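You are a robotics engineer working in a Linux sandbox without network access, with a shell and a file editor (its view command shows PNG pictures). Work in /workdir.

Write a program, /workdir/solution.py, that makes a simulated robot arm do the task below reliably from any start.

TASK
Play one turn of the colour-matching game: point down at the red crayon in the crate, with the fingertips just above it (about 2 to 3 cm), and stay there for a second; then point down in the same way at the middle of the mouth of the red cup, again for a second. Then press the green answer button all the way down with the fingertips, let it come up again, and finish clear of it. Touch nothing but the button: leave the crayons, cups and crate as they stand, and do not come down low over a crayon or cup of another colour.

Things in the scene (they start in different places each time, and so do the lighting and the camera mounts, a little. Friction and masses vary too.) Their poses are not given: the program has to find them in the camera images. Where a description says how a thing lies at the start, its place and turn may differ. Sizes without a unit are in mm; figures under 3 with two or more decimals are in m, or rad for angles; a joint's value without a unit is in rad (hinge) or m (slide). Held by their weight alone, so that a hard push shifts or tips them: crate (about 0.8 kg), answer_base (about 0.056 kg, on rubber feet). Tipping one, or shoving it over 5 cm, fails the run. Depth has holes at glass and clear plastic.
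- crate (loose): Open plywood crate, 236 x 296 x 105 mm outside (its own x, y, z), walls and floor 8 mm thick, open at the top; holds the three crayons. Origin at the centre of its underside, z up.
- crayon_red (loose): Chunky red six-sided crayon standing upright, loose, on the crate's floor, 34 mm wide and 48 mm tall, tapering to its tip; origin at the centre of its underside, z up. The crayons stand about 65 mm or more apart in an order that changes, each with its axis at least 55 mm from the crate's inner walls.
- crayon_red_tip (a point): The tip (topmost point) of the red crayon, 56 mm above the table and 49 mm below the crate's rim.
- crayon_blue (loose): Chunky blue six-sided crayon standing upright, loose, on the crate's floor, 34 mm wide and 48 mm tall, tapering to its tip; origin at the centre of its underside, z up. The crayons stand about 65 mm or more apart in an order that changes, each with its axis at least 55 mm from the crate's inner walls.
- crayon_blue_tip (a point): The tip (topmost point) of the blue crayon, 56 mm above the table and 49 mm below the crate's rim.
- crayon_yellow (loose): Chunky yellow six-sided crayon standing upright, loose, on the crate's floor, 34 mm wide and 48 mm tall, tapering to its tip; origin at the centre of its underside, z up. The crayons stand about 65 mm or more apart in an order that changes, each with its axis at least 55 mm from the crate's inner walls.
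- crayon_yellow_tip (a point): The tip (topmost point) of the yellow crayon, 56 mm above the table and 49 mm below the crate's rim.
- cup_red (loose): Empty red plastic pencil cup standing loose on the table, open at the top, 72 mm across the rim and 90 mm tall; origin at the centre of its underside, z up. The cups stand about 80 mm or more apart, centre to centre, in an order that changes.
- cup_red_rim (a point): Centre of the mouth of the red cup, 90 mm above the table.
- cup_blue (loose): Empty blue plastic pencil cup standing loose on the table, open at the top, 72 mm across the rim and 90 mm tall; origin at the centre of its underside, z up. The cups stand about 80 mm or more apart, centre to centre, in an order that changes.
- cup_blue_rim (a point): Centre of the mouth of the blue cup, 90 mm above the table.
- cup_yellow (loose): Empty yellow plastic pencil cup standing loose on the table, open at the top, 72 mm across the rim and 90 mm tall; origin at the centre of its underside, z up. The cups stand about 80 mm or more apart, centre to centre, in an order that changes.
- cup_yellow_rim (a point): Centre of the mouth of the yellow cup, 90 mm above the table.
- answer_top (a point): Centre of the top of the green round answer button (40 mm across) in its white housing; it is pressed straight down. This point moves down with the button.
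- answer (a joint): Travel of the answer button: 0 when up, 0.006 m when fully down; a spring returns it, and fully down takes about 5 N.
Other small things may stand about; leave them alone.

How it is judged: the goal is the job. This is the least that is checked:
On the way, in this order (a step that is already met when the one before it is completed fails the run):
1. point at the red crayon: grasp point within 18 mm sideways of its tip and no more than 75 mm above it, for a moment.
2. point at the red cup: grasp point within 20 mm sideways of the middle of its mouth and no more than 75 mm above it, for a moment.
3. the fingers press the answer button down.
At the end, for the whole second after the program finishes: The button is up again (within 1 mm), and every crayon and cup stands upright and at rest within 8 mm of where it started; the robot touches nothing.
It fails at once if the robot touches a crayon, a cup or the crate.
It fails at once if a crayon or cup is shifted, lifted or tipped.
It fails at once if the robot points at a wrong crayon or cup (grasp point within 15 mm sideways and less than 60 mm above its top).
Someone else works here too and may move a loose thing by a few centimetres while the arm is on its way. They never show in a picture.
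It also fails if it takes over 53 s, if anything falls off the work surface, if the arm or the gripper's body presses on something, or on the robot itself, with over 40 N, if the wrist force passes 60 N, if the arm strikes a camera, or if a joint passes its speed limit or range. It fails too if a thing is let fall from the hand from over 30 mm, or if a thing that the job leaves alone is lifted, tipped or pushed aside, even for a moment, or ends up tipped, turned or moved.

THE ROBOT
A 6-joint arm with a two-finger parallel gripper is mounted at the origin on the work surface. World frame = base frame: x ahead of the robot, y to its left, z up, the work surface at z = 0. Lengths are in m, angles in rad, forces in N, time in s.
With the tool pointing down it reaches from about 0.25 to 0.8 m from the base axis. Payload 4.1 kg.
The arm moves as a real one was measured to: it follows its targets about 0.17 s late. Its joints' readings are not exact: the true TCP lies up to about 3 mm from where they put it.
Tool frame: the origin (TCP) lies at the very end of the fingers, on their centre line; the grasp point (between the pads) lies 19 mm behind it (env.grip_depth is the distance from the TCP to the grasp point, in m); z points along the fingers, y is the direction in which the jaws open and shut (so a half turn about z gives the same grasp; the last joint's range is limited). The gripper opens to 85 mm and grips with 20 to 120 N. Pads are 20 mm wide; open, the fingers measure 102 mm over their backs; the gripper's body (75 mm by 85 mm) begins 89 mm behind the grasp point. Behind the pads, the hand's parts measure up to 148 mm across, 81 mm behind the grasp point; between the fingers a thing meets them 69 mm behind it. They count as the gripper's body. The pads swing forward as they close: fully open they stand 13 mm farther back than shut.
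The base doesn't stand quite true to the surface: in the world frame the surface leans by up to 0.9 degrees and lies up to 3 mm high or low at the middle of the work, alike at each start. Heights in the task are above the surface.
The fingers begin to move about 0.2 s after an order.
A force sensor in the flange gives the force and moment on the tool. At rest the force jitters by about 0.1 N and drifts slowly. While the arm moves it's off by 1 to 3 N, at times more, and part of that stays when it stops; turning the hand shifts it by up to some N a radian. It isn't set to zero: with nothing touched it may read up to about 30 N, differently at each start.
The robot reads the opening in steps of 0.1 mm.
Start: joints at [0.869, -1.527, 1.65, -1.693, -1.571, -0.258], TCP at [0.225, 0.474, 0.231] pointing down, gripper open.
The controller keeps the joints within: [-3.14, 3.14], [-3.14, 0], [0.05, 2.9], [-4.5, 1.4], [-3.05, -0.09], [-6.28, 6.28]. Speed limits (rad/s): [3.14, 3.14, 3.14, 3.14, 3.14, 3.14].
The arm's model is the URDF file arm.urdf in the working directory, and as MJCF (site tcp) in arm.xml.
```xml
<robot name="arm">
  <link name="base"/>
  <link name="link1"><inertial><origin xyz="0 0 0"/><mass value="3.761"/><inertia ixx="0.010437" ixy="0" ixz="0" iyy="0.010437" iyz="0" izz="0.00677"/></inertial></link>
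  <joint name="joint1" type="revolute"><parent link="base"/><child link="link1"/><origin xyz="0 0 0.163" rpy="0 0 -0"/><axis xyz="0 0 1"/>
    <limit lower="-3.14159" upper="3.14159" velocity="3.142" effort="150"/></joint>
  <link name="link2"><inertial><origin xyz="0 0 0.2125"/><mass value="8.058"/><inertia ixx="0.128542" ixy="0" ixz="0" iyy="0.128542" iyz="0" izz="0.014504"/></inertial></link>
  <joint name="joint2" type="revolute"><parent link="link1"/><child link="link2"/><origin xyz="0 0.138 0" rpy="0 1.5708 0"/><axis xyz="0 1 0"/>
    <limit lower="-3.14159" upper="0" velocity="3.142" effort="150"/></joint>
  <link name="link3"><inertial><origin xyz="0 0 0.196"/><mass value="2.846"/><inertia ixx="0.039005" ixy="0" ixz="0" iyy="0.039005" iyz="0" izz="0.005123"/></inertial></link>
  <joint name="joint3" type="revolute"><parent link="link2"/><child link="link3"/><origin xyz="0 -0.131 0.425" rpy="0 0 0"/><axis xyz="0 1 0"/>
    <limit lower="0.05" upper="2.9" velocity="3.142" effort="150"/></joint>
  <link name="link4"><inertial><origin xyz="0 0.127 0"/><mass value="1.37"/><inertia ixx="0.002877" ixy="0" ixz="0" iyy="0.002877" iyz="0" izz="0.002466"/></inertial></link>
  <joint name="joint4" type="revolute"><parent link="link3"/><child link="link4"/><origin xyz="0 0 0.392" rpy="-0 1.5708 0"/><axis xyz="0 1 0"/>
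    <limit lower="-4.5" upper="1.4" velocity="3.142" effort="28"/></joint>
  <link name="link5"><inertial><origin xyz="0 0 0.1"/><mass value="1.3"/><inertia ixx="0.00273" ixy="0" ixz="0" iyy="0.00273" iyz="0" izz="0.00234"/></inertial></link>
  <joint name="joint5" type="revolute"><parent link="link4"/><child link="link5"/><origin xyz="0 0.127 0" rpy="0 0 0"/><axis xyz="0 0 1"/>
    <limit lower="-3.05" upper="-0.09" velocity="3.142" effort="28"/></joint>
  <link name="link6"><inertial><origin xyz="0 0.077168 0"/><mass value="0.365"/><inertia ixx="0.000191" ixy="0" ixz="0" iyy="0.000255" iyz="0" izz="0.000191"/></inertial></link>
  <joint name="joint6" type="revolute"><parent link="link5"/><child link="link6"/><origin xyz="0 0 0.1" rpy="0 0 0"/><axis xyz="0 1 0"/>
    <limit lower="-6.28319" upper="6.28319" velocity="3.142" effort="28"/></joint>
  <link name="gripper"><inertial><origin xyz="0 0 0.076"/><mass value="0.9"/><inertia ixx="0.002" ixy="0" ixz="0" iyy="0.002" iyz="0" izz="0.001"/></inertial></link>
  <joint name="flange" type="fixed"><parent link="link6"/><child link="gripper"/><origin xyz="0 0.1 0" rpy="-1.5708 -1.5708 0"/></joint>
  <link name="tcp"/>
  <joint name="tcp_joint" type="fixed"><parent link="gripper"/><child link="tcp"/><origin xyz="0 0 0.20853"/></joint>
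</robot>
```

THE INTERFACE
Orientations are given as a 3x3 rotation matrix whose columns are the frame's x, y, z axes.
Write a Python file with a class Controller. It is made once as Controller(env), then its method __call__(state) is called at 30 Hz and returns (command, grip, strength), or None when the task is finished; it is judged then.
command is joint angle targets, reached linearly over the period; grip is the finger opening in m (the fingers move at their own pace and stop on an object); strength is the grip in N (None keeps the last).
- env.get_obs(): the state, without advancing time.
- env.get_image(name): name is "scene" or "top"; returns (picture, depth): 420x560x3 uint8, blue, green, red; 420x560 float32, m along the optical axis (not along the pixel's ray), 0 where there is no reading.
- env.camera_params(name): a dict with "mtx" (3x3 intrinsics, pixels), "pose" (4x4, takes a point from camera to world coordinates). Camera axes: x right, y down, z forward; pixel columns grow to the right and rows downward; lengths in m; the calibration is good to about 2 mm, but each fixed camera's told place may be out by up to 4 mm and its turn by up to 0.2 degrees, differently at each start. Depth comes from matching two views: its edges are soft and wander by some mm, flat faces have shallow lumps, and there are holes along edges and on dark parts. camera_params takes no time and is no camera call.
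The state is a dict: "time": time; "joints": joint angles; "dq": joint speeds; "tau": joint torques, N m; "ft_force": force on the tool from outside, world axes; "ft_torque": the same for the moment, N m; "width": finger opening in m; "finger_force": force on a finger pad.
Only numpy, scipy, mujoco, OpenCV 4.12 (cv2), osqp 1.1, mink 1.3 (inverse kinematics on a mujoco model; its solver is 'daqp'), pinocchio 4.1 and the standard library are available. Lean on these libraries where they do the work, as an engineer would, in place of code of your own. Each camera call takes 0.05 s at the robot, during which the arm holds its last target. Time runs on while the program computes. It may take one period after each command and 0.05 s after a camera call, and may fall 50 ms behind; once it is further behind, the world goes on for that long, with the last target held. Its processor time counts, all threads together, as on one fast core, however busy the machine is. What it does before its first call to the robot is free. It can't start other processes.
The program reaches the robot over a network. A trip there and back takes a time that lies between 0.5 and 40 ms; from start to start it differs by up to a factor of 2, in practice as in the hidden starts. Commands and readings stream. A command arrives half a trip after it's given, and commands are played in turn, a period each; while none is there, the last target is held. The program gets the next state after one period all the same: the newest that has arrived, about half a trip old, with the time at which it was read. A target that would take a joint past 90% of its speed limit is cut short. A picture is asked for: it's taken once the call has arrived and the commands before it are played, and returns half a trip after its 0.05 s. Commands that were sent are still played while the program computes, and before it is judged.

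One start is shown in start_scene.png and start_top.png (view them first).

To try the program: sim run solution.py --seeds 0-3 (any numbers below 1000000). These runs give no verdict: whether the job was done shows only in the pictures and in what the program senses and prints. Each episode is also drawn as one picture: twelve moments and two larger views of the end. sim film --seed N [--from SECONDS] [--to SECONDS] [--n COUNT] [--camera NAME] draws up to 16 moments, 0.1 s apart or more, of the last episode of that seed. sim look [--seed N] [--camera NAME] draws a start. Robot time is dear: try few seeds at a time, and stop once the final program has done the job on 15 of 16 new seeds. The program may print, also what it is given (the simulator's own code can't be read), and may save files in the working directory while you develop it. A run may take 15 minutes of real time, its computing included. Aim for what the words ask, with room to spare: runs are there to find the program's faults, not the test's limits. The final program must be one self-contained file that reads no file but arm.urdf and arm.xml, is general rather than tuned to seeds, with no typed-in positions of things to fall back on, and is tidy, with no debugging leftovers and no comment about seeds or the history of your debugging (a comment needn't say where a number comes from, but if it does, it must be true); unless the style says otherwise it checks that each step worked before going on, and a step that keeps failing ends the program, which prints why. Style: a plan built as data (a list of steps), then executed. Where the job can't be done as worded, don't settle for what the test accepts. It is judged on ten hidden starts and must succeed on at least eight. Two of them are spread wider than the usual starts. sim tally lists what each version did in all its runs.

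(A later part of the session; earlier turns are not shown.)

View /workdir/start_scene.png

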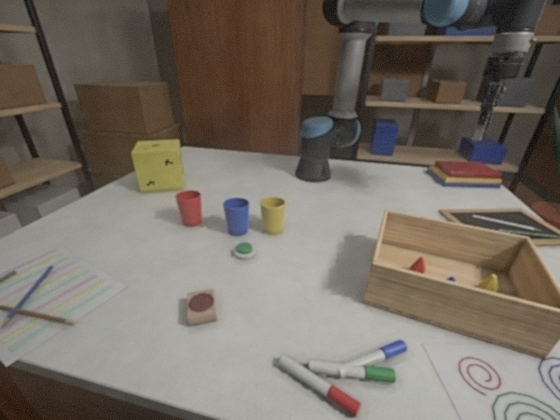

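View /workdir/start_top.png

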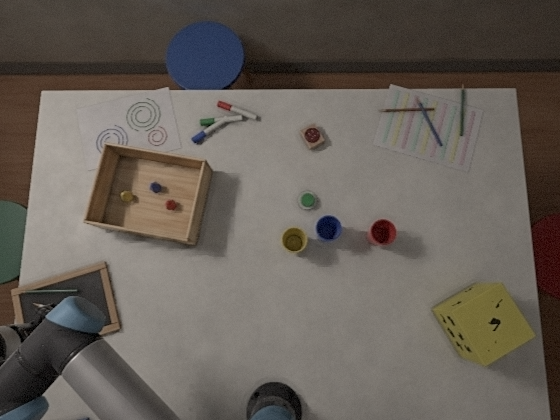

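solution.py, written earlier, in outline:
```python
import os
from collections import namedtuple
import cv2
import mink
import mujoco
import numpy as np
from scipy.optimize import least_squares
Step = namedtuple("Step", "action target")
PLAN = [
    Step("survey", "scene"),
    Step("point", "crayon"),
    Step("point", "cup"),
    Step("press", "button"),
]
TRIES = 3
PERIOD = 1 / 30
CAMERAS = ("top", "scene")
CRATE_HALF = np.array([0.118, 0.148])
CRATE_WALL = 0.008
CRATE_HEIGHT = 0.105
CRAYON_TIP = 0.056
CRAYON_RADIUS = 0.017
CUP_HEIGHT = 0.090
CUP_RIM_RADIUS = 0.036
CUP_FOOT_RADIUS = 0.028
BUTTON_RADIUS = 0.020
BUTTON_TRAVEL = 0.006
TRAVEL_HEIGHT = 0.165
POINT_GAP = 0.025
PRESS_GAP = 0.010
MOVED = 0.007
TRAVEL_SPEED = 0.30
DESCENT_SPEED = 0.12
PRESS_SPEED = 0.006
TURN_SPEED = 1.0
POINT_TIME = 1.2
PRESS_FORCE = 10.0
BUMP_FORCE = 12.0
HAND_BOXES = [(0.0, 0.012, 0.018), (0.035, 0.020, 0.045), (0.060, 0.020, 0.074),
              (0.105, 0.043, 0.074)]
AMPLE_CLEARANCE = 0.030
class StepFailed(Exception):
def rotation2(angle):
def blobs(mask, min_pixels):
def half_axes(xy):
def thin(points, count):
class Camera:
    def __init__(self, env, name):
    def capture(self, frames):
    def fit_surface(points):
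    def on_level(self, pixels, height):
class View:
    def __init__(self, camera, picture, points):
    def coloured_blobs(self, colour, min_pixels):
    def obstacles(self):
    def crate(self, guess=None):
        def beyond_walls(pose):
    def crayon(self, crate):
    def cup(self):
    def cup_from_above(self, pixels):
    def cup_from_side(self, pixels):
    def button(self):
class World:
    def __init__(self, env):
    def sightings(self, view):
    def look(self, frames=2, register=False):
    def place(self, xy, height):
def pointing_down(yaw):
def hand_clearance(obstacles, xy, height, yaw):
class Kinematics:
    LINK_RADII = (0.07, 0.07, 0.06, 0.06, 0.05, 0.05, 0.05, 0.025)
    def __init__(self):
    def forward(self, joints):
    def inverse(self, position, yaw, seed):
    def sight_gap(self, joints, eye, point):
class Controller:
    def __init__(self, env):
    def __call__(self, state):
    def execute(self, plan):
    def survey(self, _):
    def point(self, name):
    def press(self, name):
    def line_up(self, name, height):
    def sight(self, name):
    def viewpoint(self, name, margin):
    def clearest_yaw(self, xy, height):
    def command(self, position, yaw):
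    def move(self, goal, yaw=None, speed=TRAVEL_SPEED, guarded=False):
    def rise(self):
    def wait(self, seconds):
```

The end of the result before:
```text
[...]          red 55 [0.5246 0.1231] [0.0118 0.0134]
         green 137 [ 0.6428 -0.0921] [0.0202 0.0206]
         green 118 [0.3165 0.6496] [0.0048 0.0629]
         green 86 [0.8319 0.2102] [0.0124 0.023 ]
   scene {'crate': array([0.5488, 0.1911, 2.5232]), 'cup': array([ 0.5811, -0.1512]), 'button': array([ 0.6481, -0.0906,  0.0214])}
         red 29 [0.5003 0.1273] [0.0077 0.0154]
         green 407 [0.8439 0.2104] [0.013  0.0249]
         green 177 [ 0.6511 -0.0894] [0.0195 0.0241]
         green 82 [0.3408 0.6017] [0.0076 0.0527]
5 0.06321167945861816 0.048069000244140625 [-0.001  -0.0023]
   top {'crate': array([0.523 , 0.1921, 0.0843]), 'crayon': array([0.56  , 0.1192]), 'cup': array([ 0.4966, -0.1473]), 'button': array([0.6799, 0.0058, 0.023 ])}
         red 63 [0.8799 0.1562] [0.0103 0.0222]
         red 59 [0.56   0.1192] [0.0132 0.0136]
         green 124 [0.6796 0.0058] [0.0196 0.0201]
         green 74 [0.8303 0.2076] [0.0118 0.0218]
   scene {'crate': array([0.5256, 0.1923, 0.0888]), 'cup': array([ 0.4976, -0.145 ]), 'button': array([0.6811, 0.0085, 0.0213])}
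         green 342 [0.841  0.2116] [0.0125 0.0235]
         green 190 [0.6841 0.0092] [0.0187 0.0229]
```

```bash
cd /workdir; cat solution.py tail.py > dev.py; sim run dev.py --seeds 4-5; ls pics
```

```text
seed 4: stopped at 19.33 s: the program stopped with an error, or used up its computing time (19.33 s)
  peaks (forces smoothed over 0.04 s; joint_speed as a share of its limit): {'wrist_N': 1.02, 'joint_speed': 0.28}
  printed:
    Traceback (most recent call last):
      File "/workdir/dev.py", line 575, in __call__
        pickle.dump(dict(log=L,looks=s.looks,p={n:s.rec.camera_params(n) for n in CAMERAS},top=s.world.place(b[:2],b[2]) if b is not None else None),open(f'runs/{s.tag}.pkl','wb'))
        ~~~~~~~~~~~^^^^^^^^^^^^^^^^^^^^^^^^^^^^^^^^^^^^^^^^^^^^^^^^^^^^^^^^^^^^^^^^^^^^^^^^^^^^^^^^^^^^^^^^^^^^^^^^^^^^^^^^^^^^^^^^^^^^^^^^^^^^^^^^^^^^^^^^^^^^^^^^^^^^^^^^^^^^^^^^^
    OSError: [Errno 27] File too large
    tag 29736317
    shift [-0.9093 -2.2991] {'crate': [0.523, 0.194, 0.083], 'button': [0.681, 0.007, 0.022], 'cup': [0.497, -0.146], 'crayon': [0.56, 0.12]}
       turn 0.52 room 0.029
    3.7 [0.56  0.12  0.165] crate(1,-0) cup(0,1) button(0,-0) | crate(2,-2) cup(0,-0) button(-0,0)
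    5.1 [0.666 0.014 0.164] crate(-0,0) crayon(0,-0) | crate(2,-1) cup(-0,-0) button(-0,0)
       turn 0.73 room 0.025
    10.3 [0.56  0.12  0.165] crate(0,0) cup(1,1) button(0,-1) | crate(2,-2) cup(-0,1) button(0,0)
    11.7 [0.667 0.014 0.164] crate(-0,0) crayon(0,0) | crate(2,-2) cup(0,-0) button(-0,0)
    13.4 [ 0.497 -0.146  0.163] crate(-0,0) crayon(0,0) button(1,-0) | crate(2,-2) cup(-0,-1) button(0,0)
    16.6 [ 0.497 -0.147  0.163] crate(-0,-0) crayon(-0,0) button(-0,-0) | crate(2,-3) cup(-0,1) button(-0,0)
       turn -0.21 room 0.025
    18.4 [0.681 0.007 0.164] crate(0,0) crayon(0,-0) | crate(2,-2) cup(-0,-1) button(0,0)
       turn 0.00 room 0.000
    press button, try 1: there is no room for the hand
       turn 0.00 room 0.000
    18.8 [0.681 0.007 0.164] crate(-0,-0) crayon(0,0) | crate(2,-2) cup(0,-0) button(-0,-0)
       turn 0.00 room 0.000
    press button, try 2: there is no room for the hand
       turn 0.00 room 0.000
    19.1 [0.681 0.007 0.164] crate(0,0) crayon(0,0) | crate(2,-2) cup(-0,-0) button(0,0)
       turn 0.00 room 0.000
    press button, try 3: there is no room for the hand
    Stopped: 'press button' failed 3 times.
    lowest vs button top mm 60.0 button h 0.0219 peak dFz 1.3
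seed 5: ran (28.17 s)
  peaks (forces smoothed over 0.04 s; joint_speed as a share of its limit): {'wrist_N': 20.36, 'joint_speed': 0.3}
  printed:
    tag 30565643
    shift [-3.4149 -1.1493] {'cup': [0.58, -0.152], 'button': [0.646, -0.091, 0.021], 'crate': [0.545, 0.192, 2.521], 'crayon': [0.526, 0.124]}
    3.5 [0.526 0.124 0.165] crate(-0,-1) cup(1,0) button(-1,-0) | crate(2,-1) cup(-1,-0) button(1,1)
    5.0 [0.376 0.124 0.165] crate(-0,1) crayon(0,0) cup(1,0) button(-1,-0) | crate(2,-1) cup(-1,-0) button(0,0)
    10.0 [0.526 0.124 0.165] crate(-0,-1) cup(1,0) button(-1,-0) | crate(3,-1) cup(-1,-0) button(1,0)
    11.4 [0.376 0.124 0.165] crate(-0,1) crayon(0,0) cup(0,0) button(-1,-0) | crate(3,-1) cup(-1,0) button(1,0)
    13.7 [ 0.58  -0.151  0.163] crate(1,0) crayon(-0,0) button(-1,0) | crate(3,-1) cup(-1,-0) button(0,0)
    16.9 [ 0.579 -0.152  0.163] crate(0,0) crayon(0,-0) button(-1,-0) | crate(2,-1) cup(0,-0) button(1,0)
       turn 0.00 room 0.000
    18.2 [ 0.646 -0.091  0.164] crate(-0,-0) crayon(-0,-0) | crate(2,-1) cup(-0,0) button(1,0)
       turn -0.42 room 0.014
    26.6 [ 0.647 -0.091  0.164] crate(0,0) crayon(0,0) | crate(3,-1) cup(-0,0) button(-0,-0)
    Done: pointed at the red crayon and the red cup, and pressed the button.
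    lowest vs button top mm -3.9 button h 0.0213 peak dFz 18.6
seed 4 drawn, picture: /workdir/pics/film_8_4.png
seed 5 drawn, picture: /workdir/pics/film_8_5.png
2 run
film_8_4.png
film_8_5.png
```

```bash
cd /workdir; ls -la runs; cat > p.py <<'E'
import pickle,sys,numpy as np,cv2
import solution as S
d=pickle.load(open(f'runs/{sys.argv[1]}.pkl','rb'));L=d['log']
i=L[:,3].argmin()
for r in L[i-75:i+35:3]: print('%.2f z %.1f cmd %.1f F %.1f %.1f %.1f w %.4f'%(r[0],(r[3]-d['top'][2])*1e3,(r[6]-d['top'][2])*1e3,*(r[7:10]-L[i-90,7:10]),r[10]))
o=[]
for k in (1,2,5,7):
  row=[]
  for n in S.CAMERAS:
    im,z=[s for m,s in d['looks'][k][3] if m==n][0];p=d['p'][n];K=p['mtx'];T=p['pose']
    v,u=np.mgrid[:420,:560]
    P=np.dstack([(u-K[0,2])/K[0,0]*z,(v-K[1,2])/K[1,1]*z,z])@T[:3,:3].T+T[:3,3]
    h=cv2.applyColorMap(np.clip((P[...,2]+.02)/.25*255,0,255).astype('u1'),cv2.COLORMAP_TURBO);h[z==0]=0
    row+=[im[60:330,100:460],h[60:330,100:460]]
  o.append(np.hstack(row))
cv2.imwrite('a.png',cv2.resize(np.vstack(o),None,fx=1.4,fy=1.4))
E
python3 p.py 30565643
```

View /workdir/a.png

View /workdir/pics/film_8_5.png

```text
total 126712
drwxr-xr-x 2 agent agent     4096 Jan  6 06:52 .
drwxr-xr-x 5 agent agent     4096 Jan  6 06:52 ..
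-rw-r--r-- 1 agent agent 67108864 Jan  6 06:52 29736317.pkl
-rw-r--r-- 1 agent agent 62635302 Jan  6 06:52 30565643.pkl
22.19 z 8.3 cmd 7.1 F -0.5 -0.0 -0.3 w 0.0000
22.29 z 7.7 cmd 6.5 F -0.7 0.7 -0.4 w 0.0000
22.39 z 7.1 cmd 5.9 F -0.2 -0.0 0.1 w 0.0000
22.49 z 6.5 cmd 5.3 F -0.8 0.0 0.3 w 0.0000
22.59 z 5.9 cmd 4.7 F -1.3 -0.2 0.0 w 0.0000
22.69 z 5.3 cmd 4.1 F -1.0 0.1 -0.2 w 0.0000
22.79 z 4.7 cmd 3.5 F -0.8 0.2 0.1 w 0.0000
22.89 z 4.1 cmd 2.9 F -0.5 0.4 -0.3 w 0.0000
22.99 z 3.5 cmd 2.3 F -0.9 0.1 -0.2 w 0.0000
23.09 z 2.9 cmd 1.7 F -0.9 -0.1 -0.5 w 0.0000
23.19 z 2.4 cmd 1.1 F -1.4 0.2 1.2 w 0.0000
23.29 z 1.8 cmd 0.5 F -1.9 0.3 1.7 w 0.0000
23.39 z 1.3 cmd -0.1 F -1.9 0.1 2.7 w 0.0000
23.49 z 0.7 cmd -0.7 F -2.2 -0.1 2.4 w 0.0000
23.59 z 0.1 cmd -1.3 F -2.6 0.0 2.5 w 0.0000
23.69 z -0.5 cmd -1.9 F -2.5 -0.1 3.0 w 0.0000
23.79 z -1.1 cmd -2.5 F -2.5 -0.4 3.3 w 0.0000
23.89 z -1.6 cmd -3.1 F -2.9 -0.1 3.9 w 0.0000
23.99 z -2.2 cmd -3.7 F -2.5 -0.1 3.6 w 0.0000
24.09 z -2.8 cmd -4.3 F -3.1 -0.1 4.1 w 0.0000
24.19 z -3.4 cmd -4.9 F -3.1 -0.1 4.7 w 0.0000
24.29 z -3.7 cmd -5.3 F -5.6 0.7 11.5 w 0.0000
24.39 z -3.8 cmd -5.3 F -7.5 1.5 16.4 w 0.0000
24.49 z -3.9 cmd -5.3 F -8.6 1.6 18.2 w 0.0000
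24.59 z -3.9 cmd -5.3 F -8.6 1.5 18.1 w 0.0000
24.69 z -3.9 cmd -5.2 F -8.8 1.7 18.6 w 0.0000
24.79 z -3.9 cmd -3.3 F -8.3 1.5 18.0 w 0.0000
24.89 z -3.6 cmd 0.0 F -4.3 0.7 8.9 w 0.0000
24.99 z -2.4 cmd 4.0 F -1.1 -0.3 3.1 w 0.0000
25.09 z 0.5 cmd 7.7 F 0.5 -0.6 1.0 w -0.0000
25.19 z 3.9 cmd 10.1 F -0.2 -0.6 -1.2 w 0.0000
25.29 z 7.1 cmd 10.7 F -1.6 -0.1 -1.4 w 0.0000
25.39 z 9.4 cmd 10.7 F -1.3 0.3 -1.2 w 0.0000
25.49 z 10.3 cmd 13.1 F -0.7 -0.0 -1.0 w 0.0000
25.59 z 10.9 cmd 24.5 F -1.4 -0.3 -1.5 w 0.0000
25.69 z 15.1 cmd 42.8 F -0.3 0.7 -1.7 w 0.0000
25.79 z 26.1 cmd 65.3 F -0.8 -0.9 -1.8 w 0.0000
```

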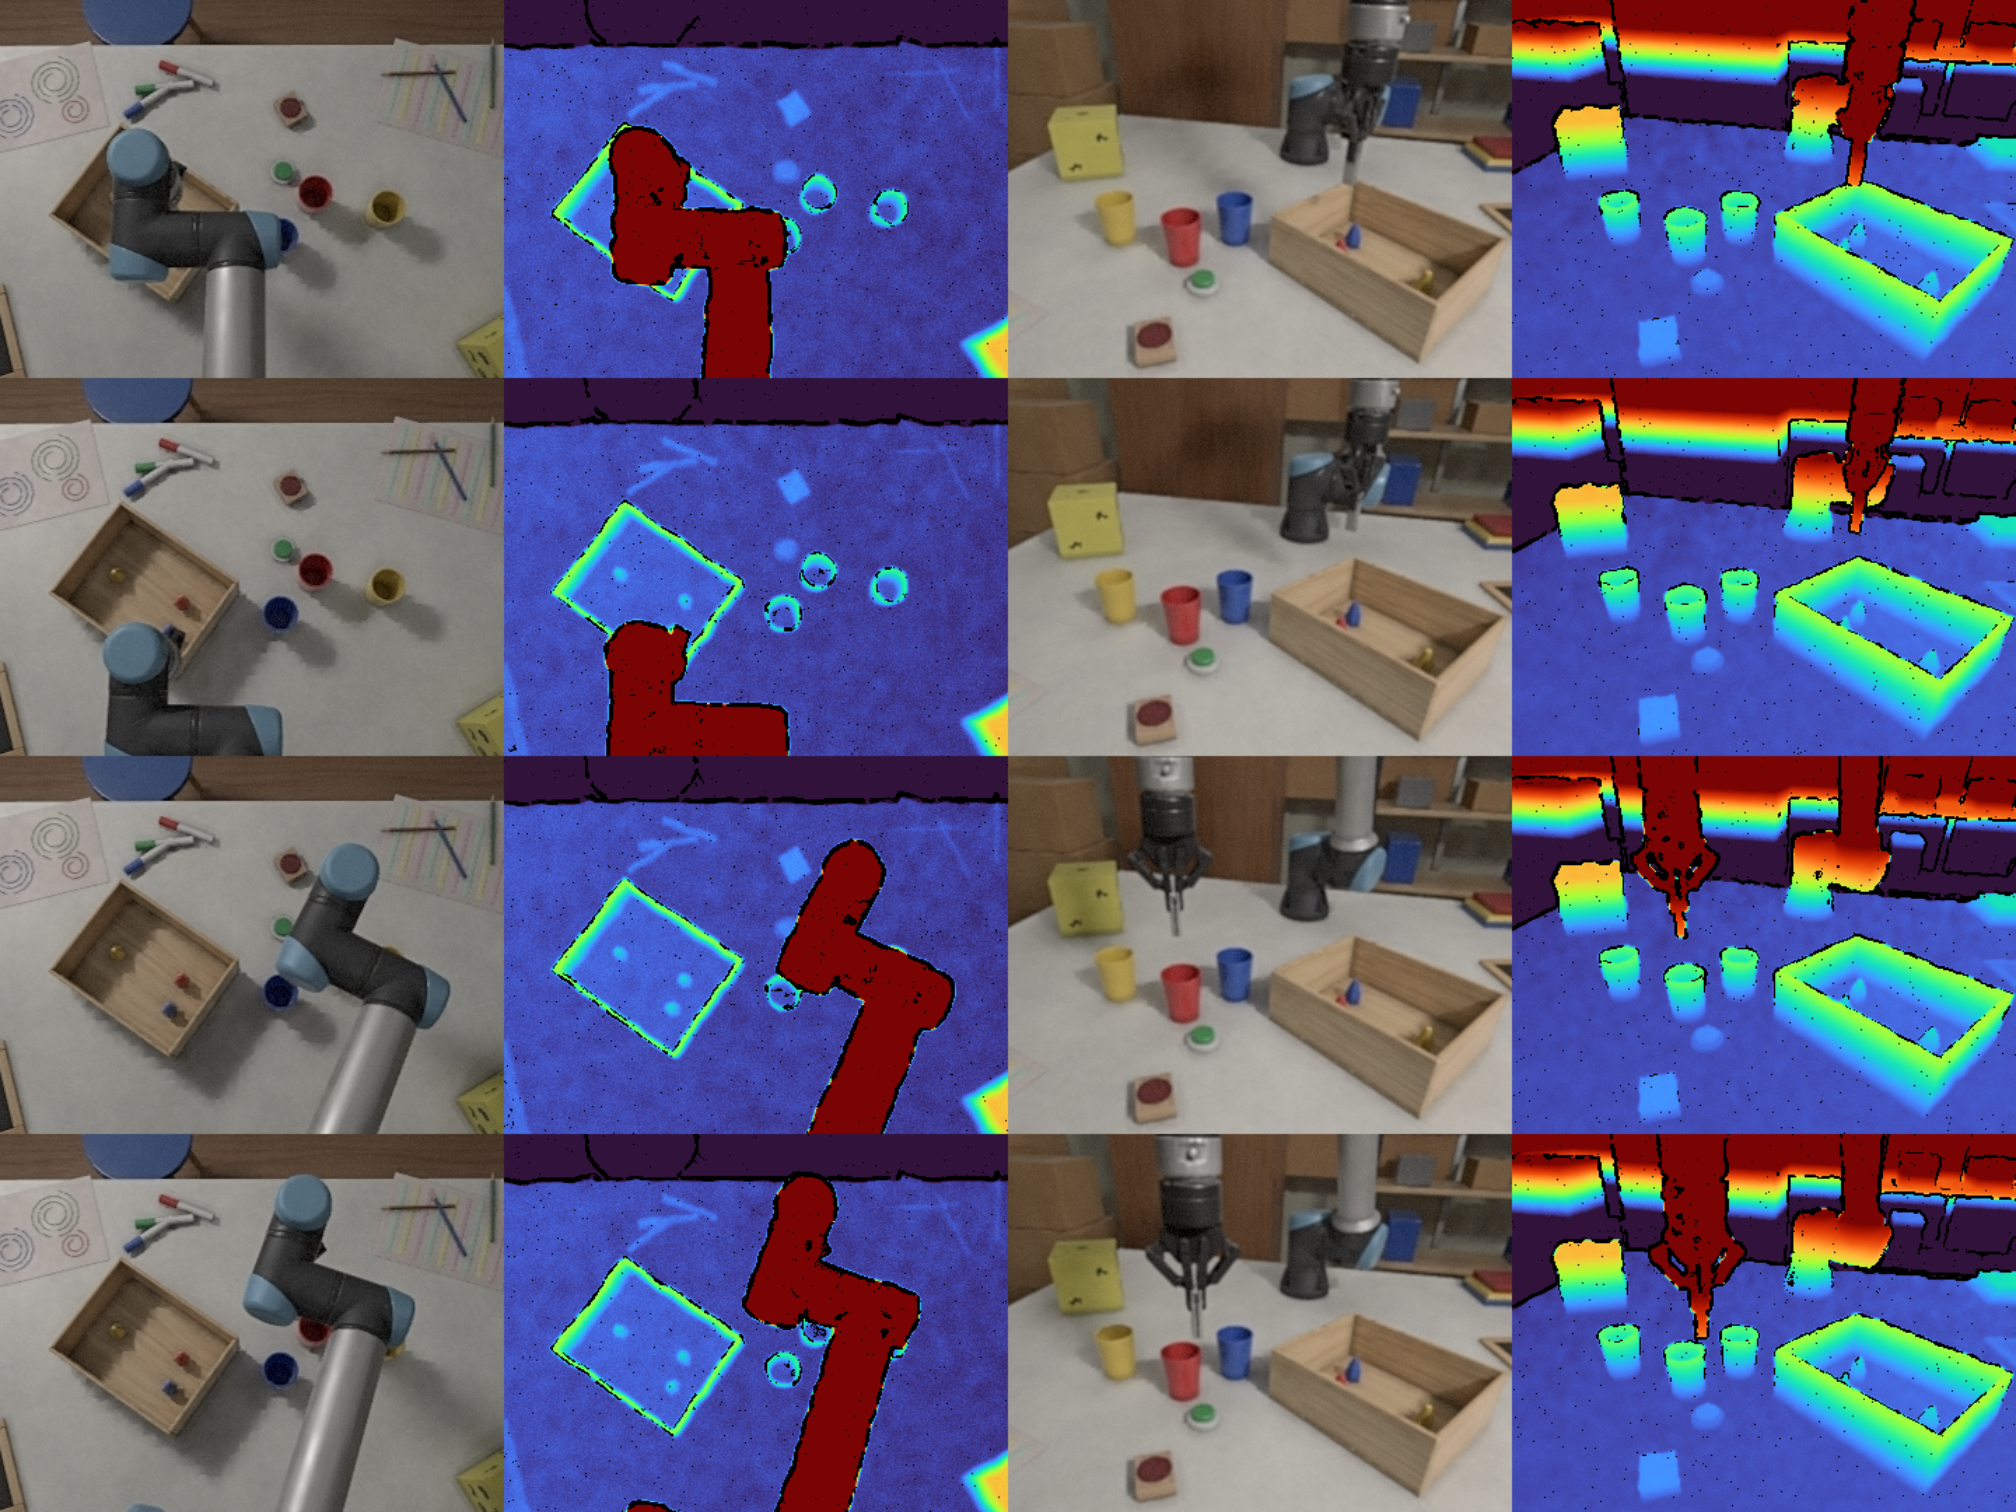

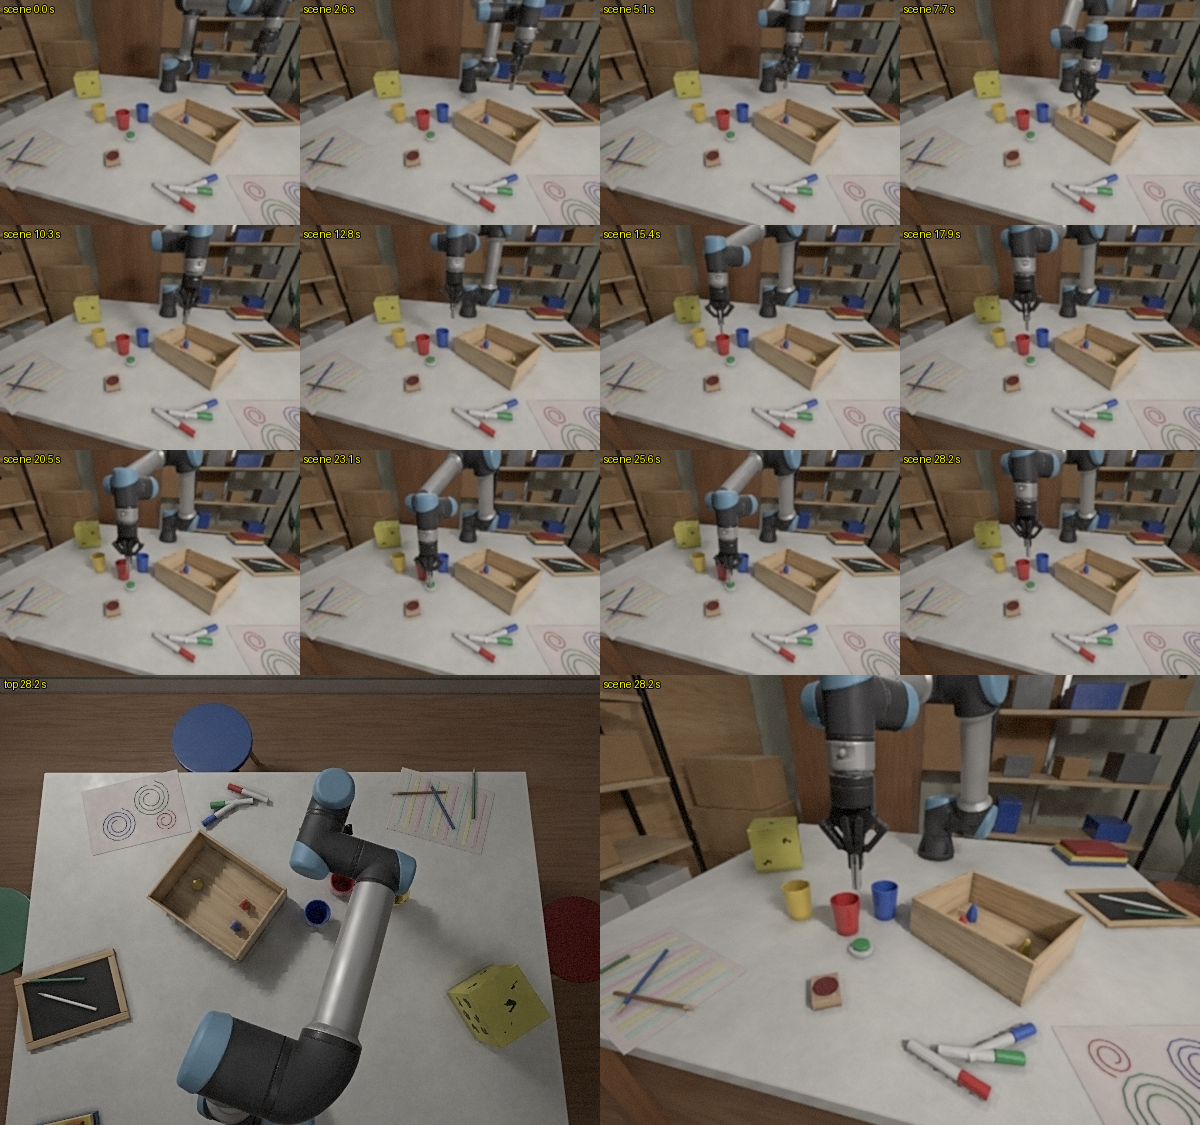

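```bash
cd /workdir; rm runs/29736317.pkl; cat > h.py <<'E'
import pickle,sys,numpy as np,cv2
import solution as S
d=pickle.load(open(f'runs/{sys.argv[1]}.pkl','rb'));kin=S.Kinematics()
for k in (1,5,7,8):
    t,pos,q,shots,_=d['looks'][k];pos,yaw=kin.forward(q)
    im,z=[s for m,s in shots if m=='scene'][0];p=d['p']['scene'];K=p['mtx'];T=p['pose']
    v,u=np.mgrid[:420,:560]
    P=(np.dstack([(u-K[0,2])/K[0,0]*z,(v-K[1,2])/K[1,1]*z,z])@T[:3,:3].T+T[:3,3])[z>0]-pos
    P[:,:2]=P[:,:2]@S.rotation2(yaw);P=P[(abs(P[:,0])<.06)&(abs(P[:,1])<.09)]
    print('yaw',yaw)
    for s in np.arange(-.01,.14,.01):
        m=(P[:,2]>=s)&(P[:,2]<s+.01)
        if m.sum()>3: print('  %.0f'%(s*1e3),m.sum(),(np.percentile(P[m,0],[2,50,98])*1e3).round(),(np.percentile(P[m,1],[2,50,98])*1e3).round())
E
python3 h.py 30565643
```

```text
yaw 1.1270195144259285
  -10 5 [-10.  -4.   4.] [ 3.  8. 15.]
  0 24 [-14.   3.   9.] [-11.  -8.  11.]
  10 39 [-16.   3.   9.] [-11.  -9.  23.]
  20 30 [-11.   4.  10.] [-12. -10.   8.]
  30 40 [-14.   4.  10.] [-12. -10.   7.]
  40 34 [-12.   6.  10.] [-17. -12.  33.]
  50 40 [-10.   6.  10.] [-17. -13.  10.]
  60 42 [-15.   4.   8.] [-17. -13.  39.]
  70 35 [-33.   5.  11.] [-21. -14.  42.]
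  80 62 [-13.  10.  12.] [-35. -21.  32.]
  90 90 [-13.  11.  14.] [-44. -22.  36.]
  100 117 [-12.  10.  17.] [-53. -21.  40.]
  110 142 [-10.  11.  16.] [-63. -21.  50.]
  120 164 [-9.  9. 17.] [-65. -35.  48.]
  130 121 [-10.  11.  20.] [-54. -31.  16.]
  140 125 [-13.  11.  17.] [-44. -26.  25.]
yaw 0.49870103167983226
  -10 4 [-47. -45. -19.] [-6.  8.  8.]
  0 12 [ 3. 10. 12.] [-8. -3.  1.]
  10 25 [-46.   9.  13.] [-8. -3.  9.]
  20 22 [-27.  11.  13.] [-10.  -3.   1.]
  30 20 [-30.  10.  13.] [-13.  -5.   9.]
  40 37 [-34.  10.  13.] [-14.  -5.   9.]
  50 57 [-21.  10.  12.] [-13.  -3.   9.]
  60 41 [-35.   7.  13.] [-17.  -6.  17.]
  70 39 [-43.   8.  15.] [-39.  -9.  23.]
  80 118 [-35.  12.  15.] [-34.  -8.  29.]
  90 125 [-42.  12.  16.] [-47.  -6.  36.]
  100 118 [-31.  13.  20.] [-53.  -8.  48.]
  110 158 [-14.  13.  19.] [-55.  -2.  51.]
  120 229 [-16.  13.  21.] [-59.  -1.  54.]
  130 203 [-4. 14. 22.] [-49.  -1.  45.]
  140 208 [-8. 13. 20.] [-42.  -5.  39.]
yaw 0.4987015048726002
  -10 7 [-56.  -3.   0.] [-8.  2. 14.]
  0 20 [-40.  10.  13.] [-9. -4. 12.]
  10 33 [-41.  12.  14.] [-8. -2.  8.]
  20 30 [-26.  11.  13.] [-9. -3.  5.]
  30 32 [-25.  10.  13.] [-11.  -4.   5.]
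  40 47 [-31.  10.  12.] [-13.  -2.  17.]
  50 66 [-9. 10. 13.] [-14.  -3.   9.]
  60 64 [-8.  8. 13.] [-14.  -2.  10.]
  70 54 [-21.   9.  15.] [-31.  -6.  31.]
  80 142 [-16.  12.  15.] [-35.  -7.  29.]
  90 160 [-23.  12.  17.] [-41.   3.  36.]
  100 154 [-32.  13.  20.] [-48.   3.  46.]
  110 219 [-28.  13.  20.] [-57.  -1.  53.]
  120 316 [-17.  12.  21.] [-60.  -6.  53.]
  130 269 [-2. 13. 23.] [-50.  -2.  44.]
  140 253 [ 8. 13. 20.] [-41.  -3.  35.]
yaw 0.0798221231269433
  -10 10 [-45.  -9.   3.] [-25.  -6.  -1.]
  0 20 [-35.   9.  13.] [-23.  -3.   4.]
  10 38 [-44.  11.  13.] [-12.   0.   6.]
  20 36 [-8. 12. 13.] [-7.  2.  7.]
  30 41 [-14.  12.  13.] [-7.  2.  6.]
  40 46 [-11.  11.  13.] [-20.   1.   9.]
  50 68 [-24.  11.  13.] [-25.  -0.  11.]
  60 75 [-20.  10.  12.] [-30.  -0.  11.]
  70 66 [-21.  10.  16.] [-41.  -2.  13.]
  80 145 [-31.  14.  16.] [-36.  -2.  29.]
  90 163 [-29.  13.  18.] [-41. -10.  36.]
  100 186 [-26.  13.  21.] [-59.  -7.  43.]
  110 230 [-11.  14.  21.] [-56.  -2.  53.]
  120 291 [-28.  13.  22.] [-59.   9.  58.]
  130 244 [-4. 14. 23.] [-47.   8.  47.]
  140 273 [-14.  13.  21.] [-38.   1.  39.]
```

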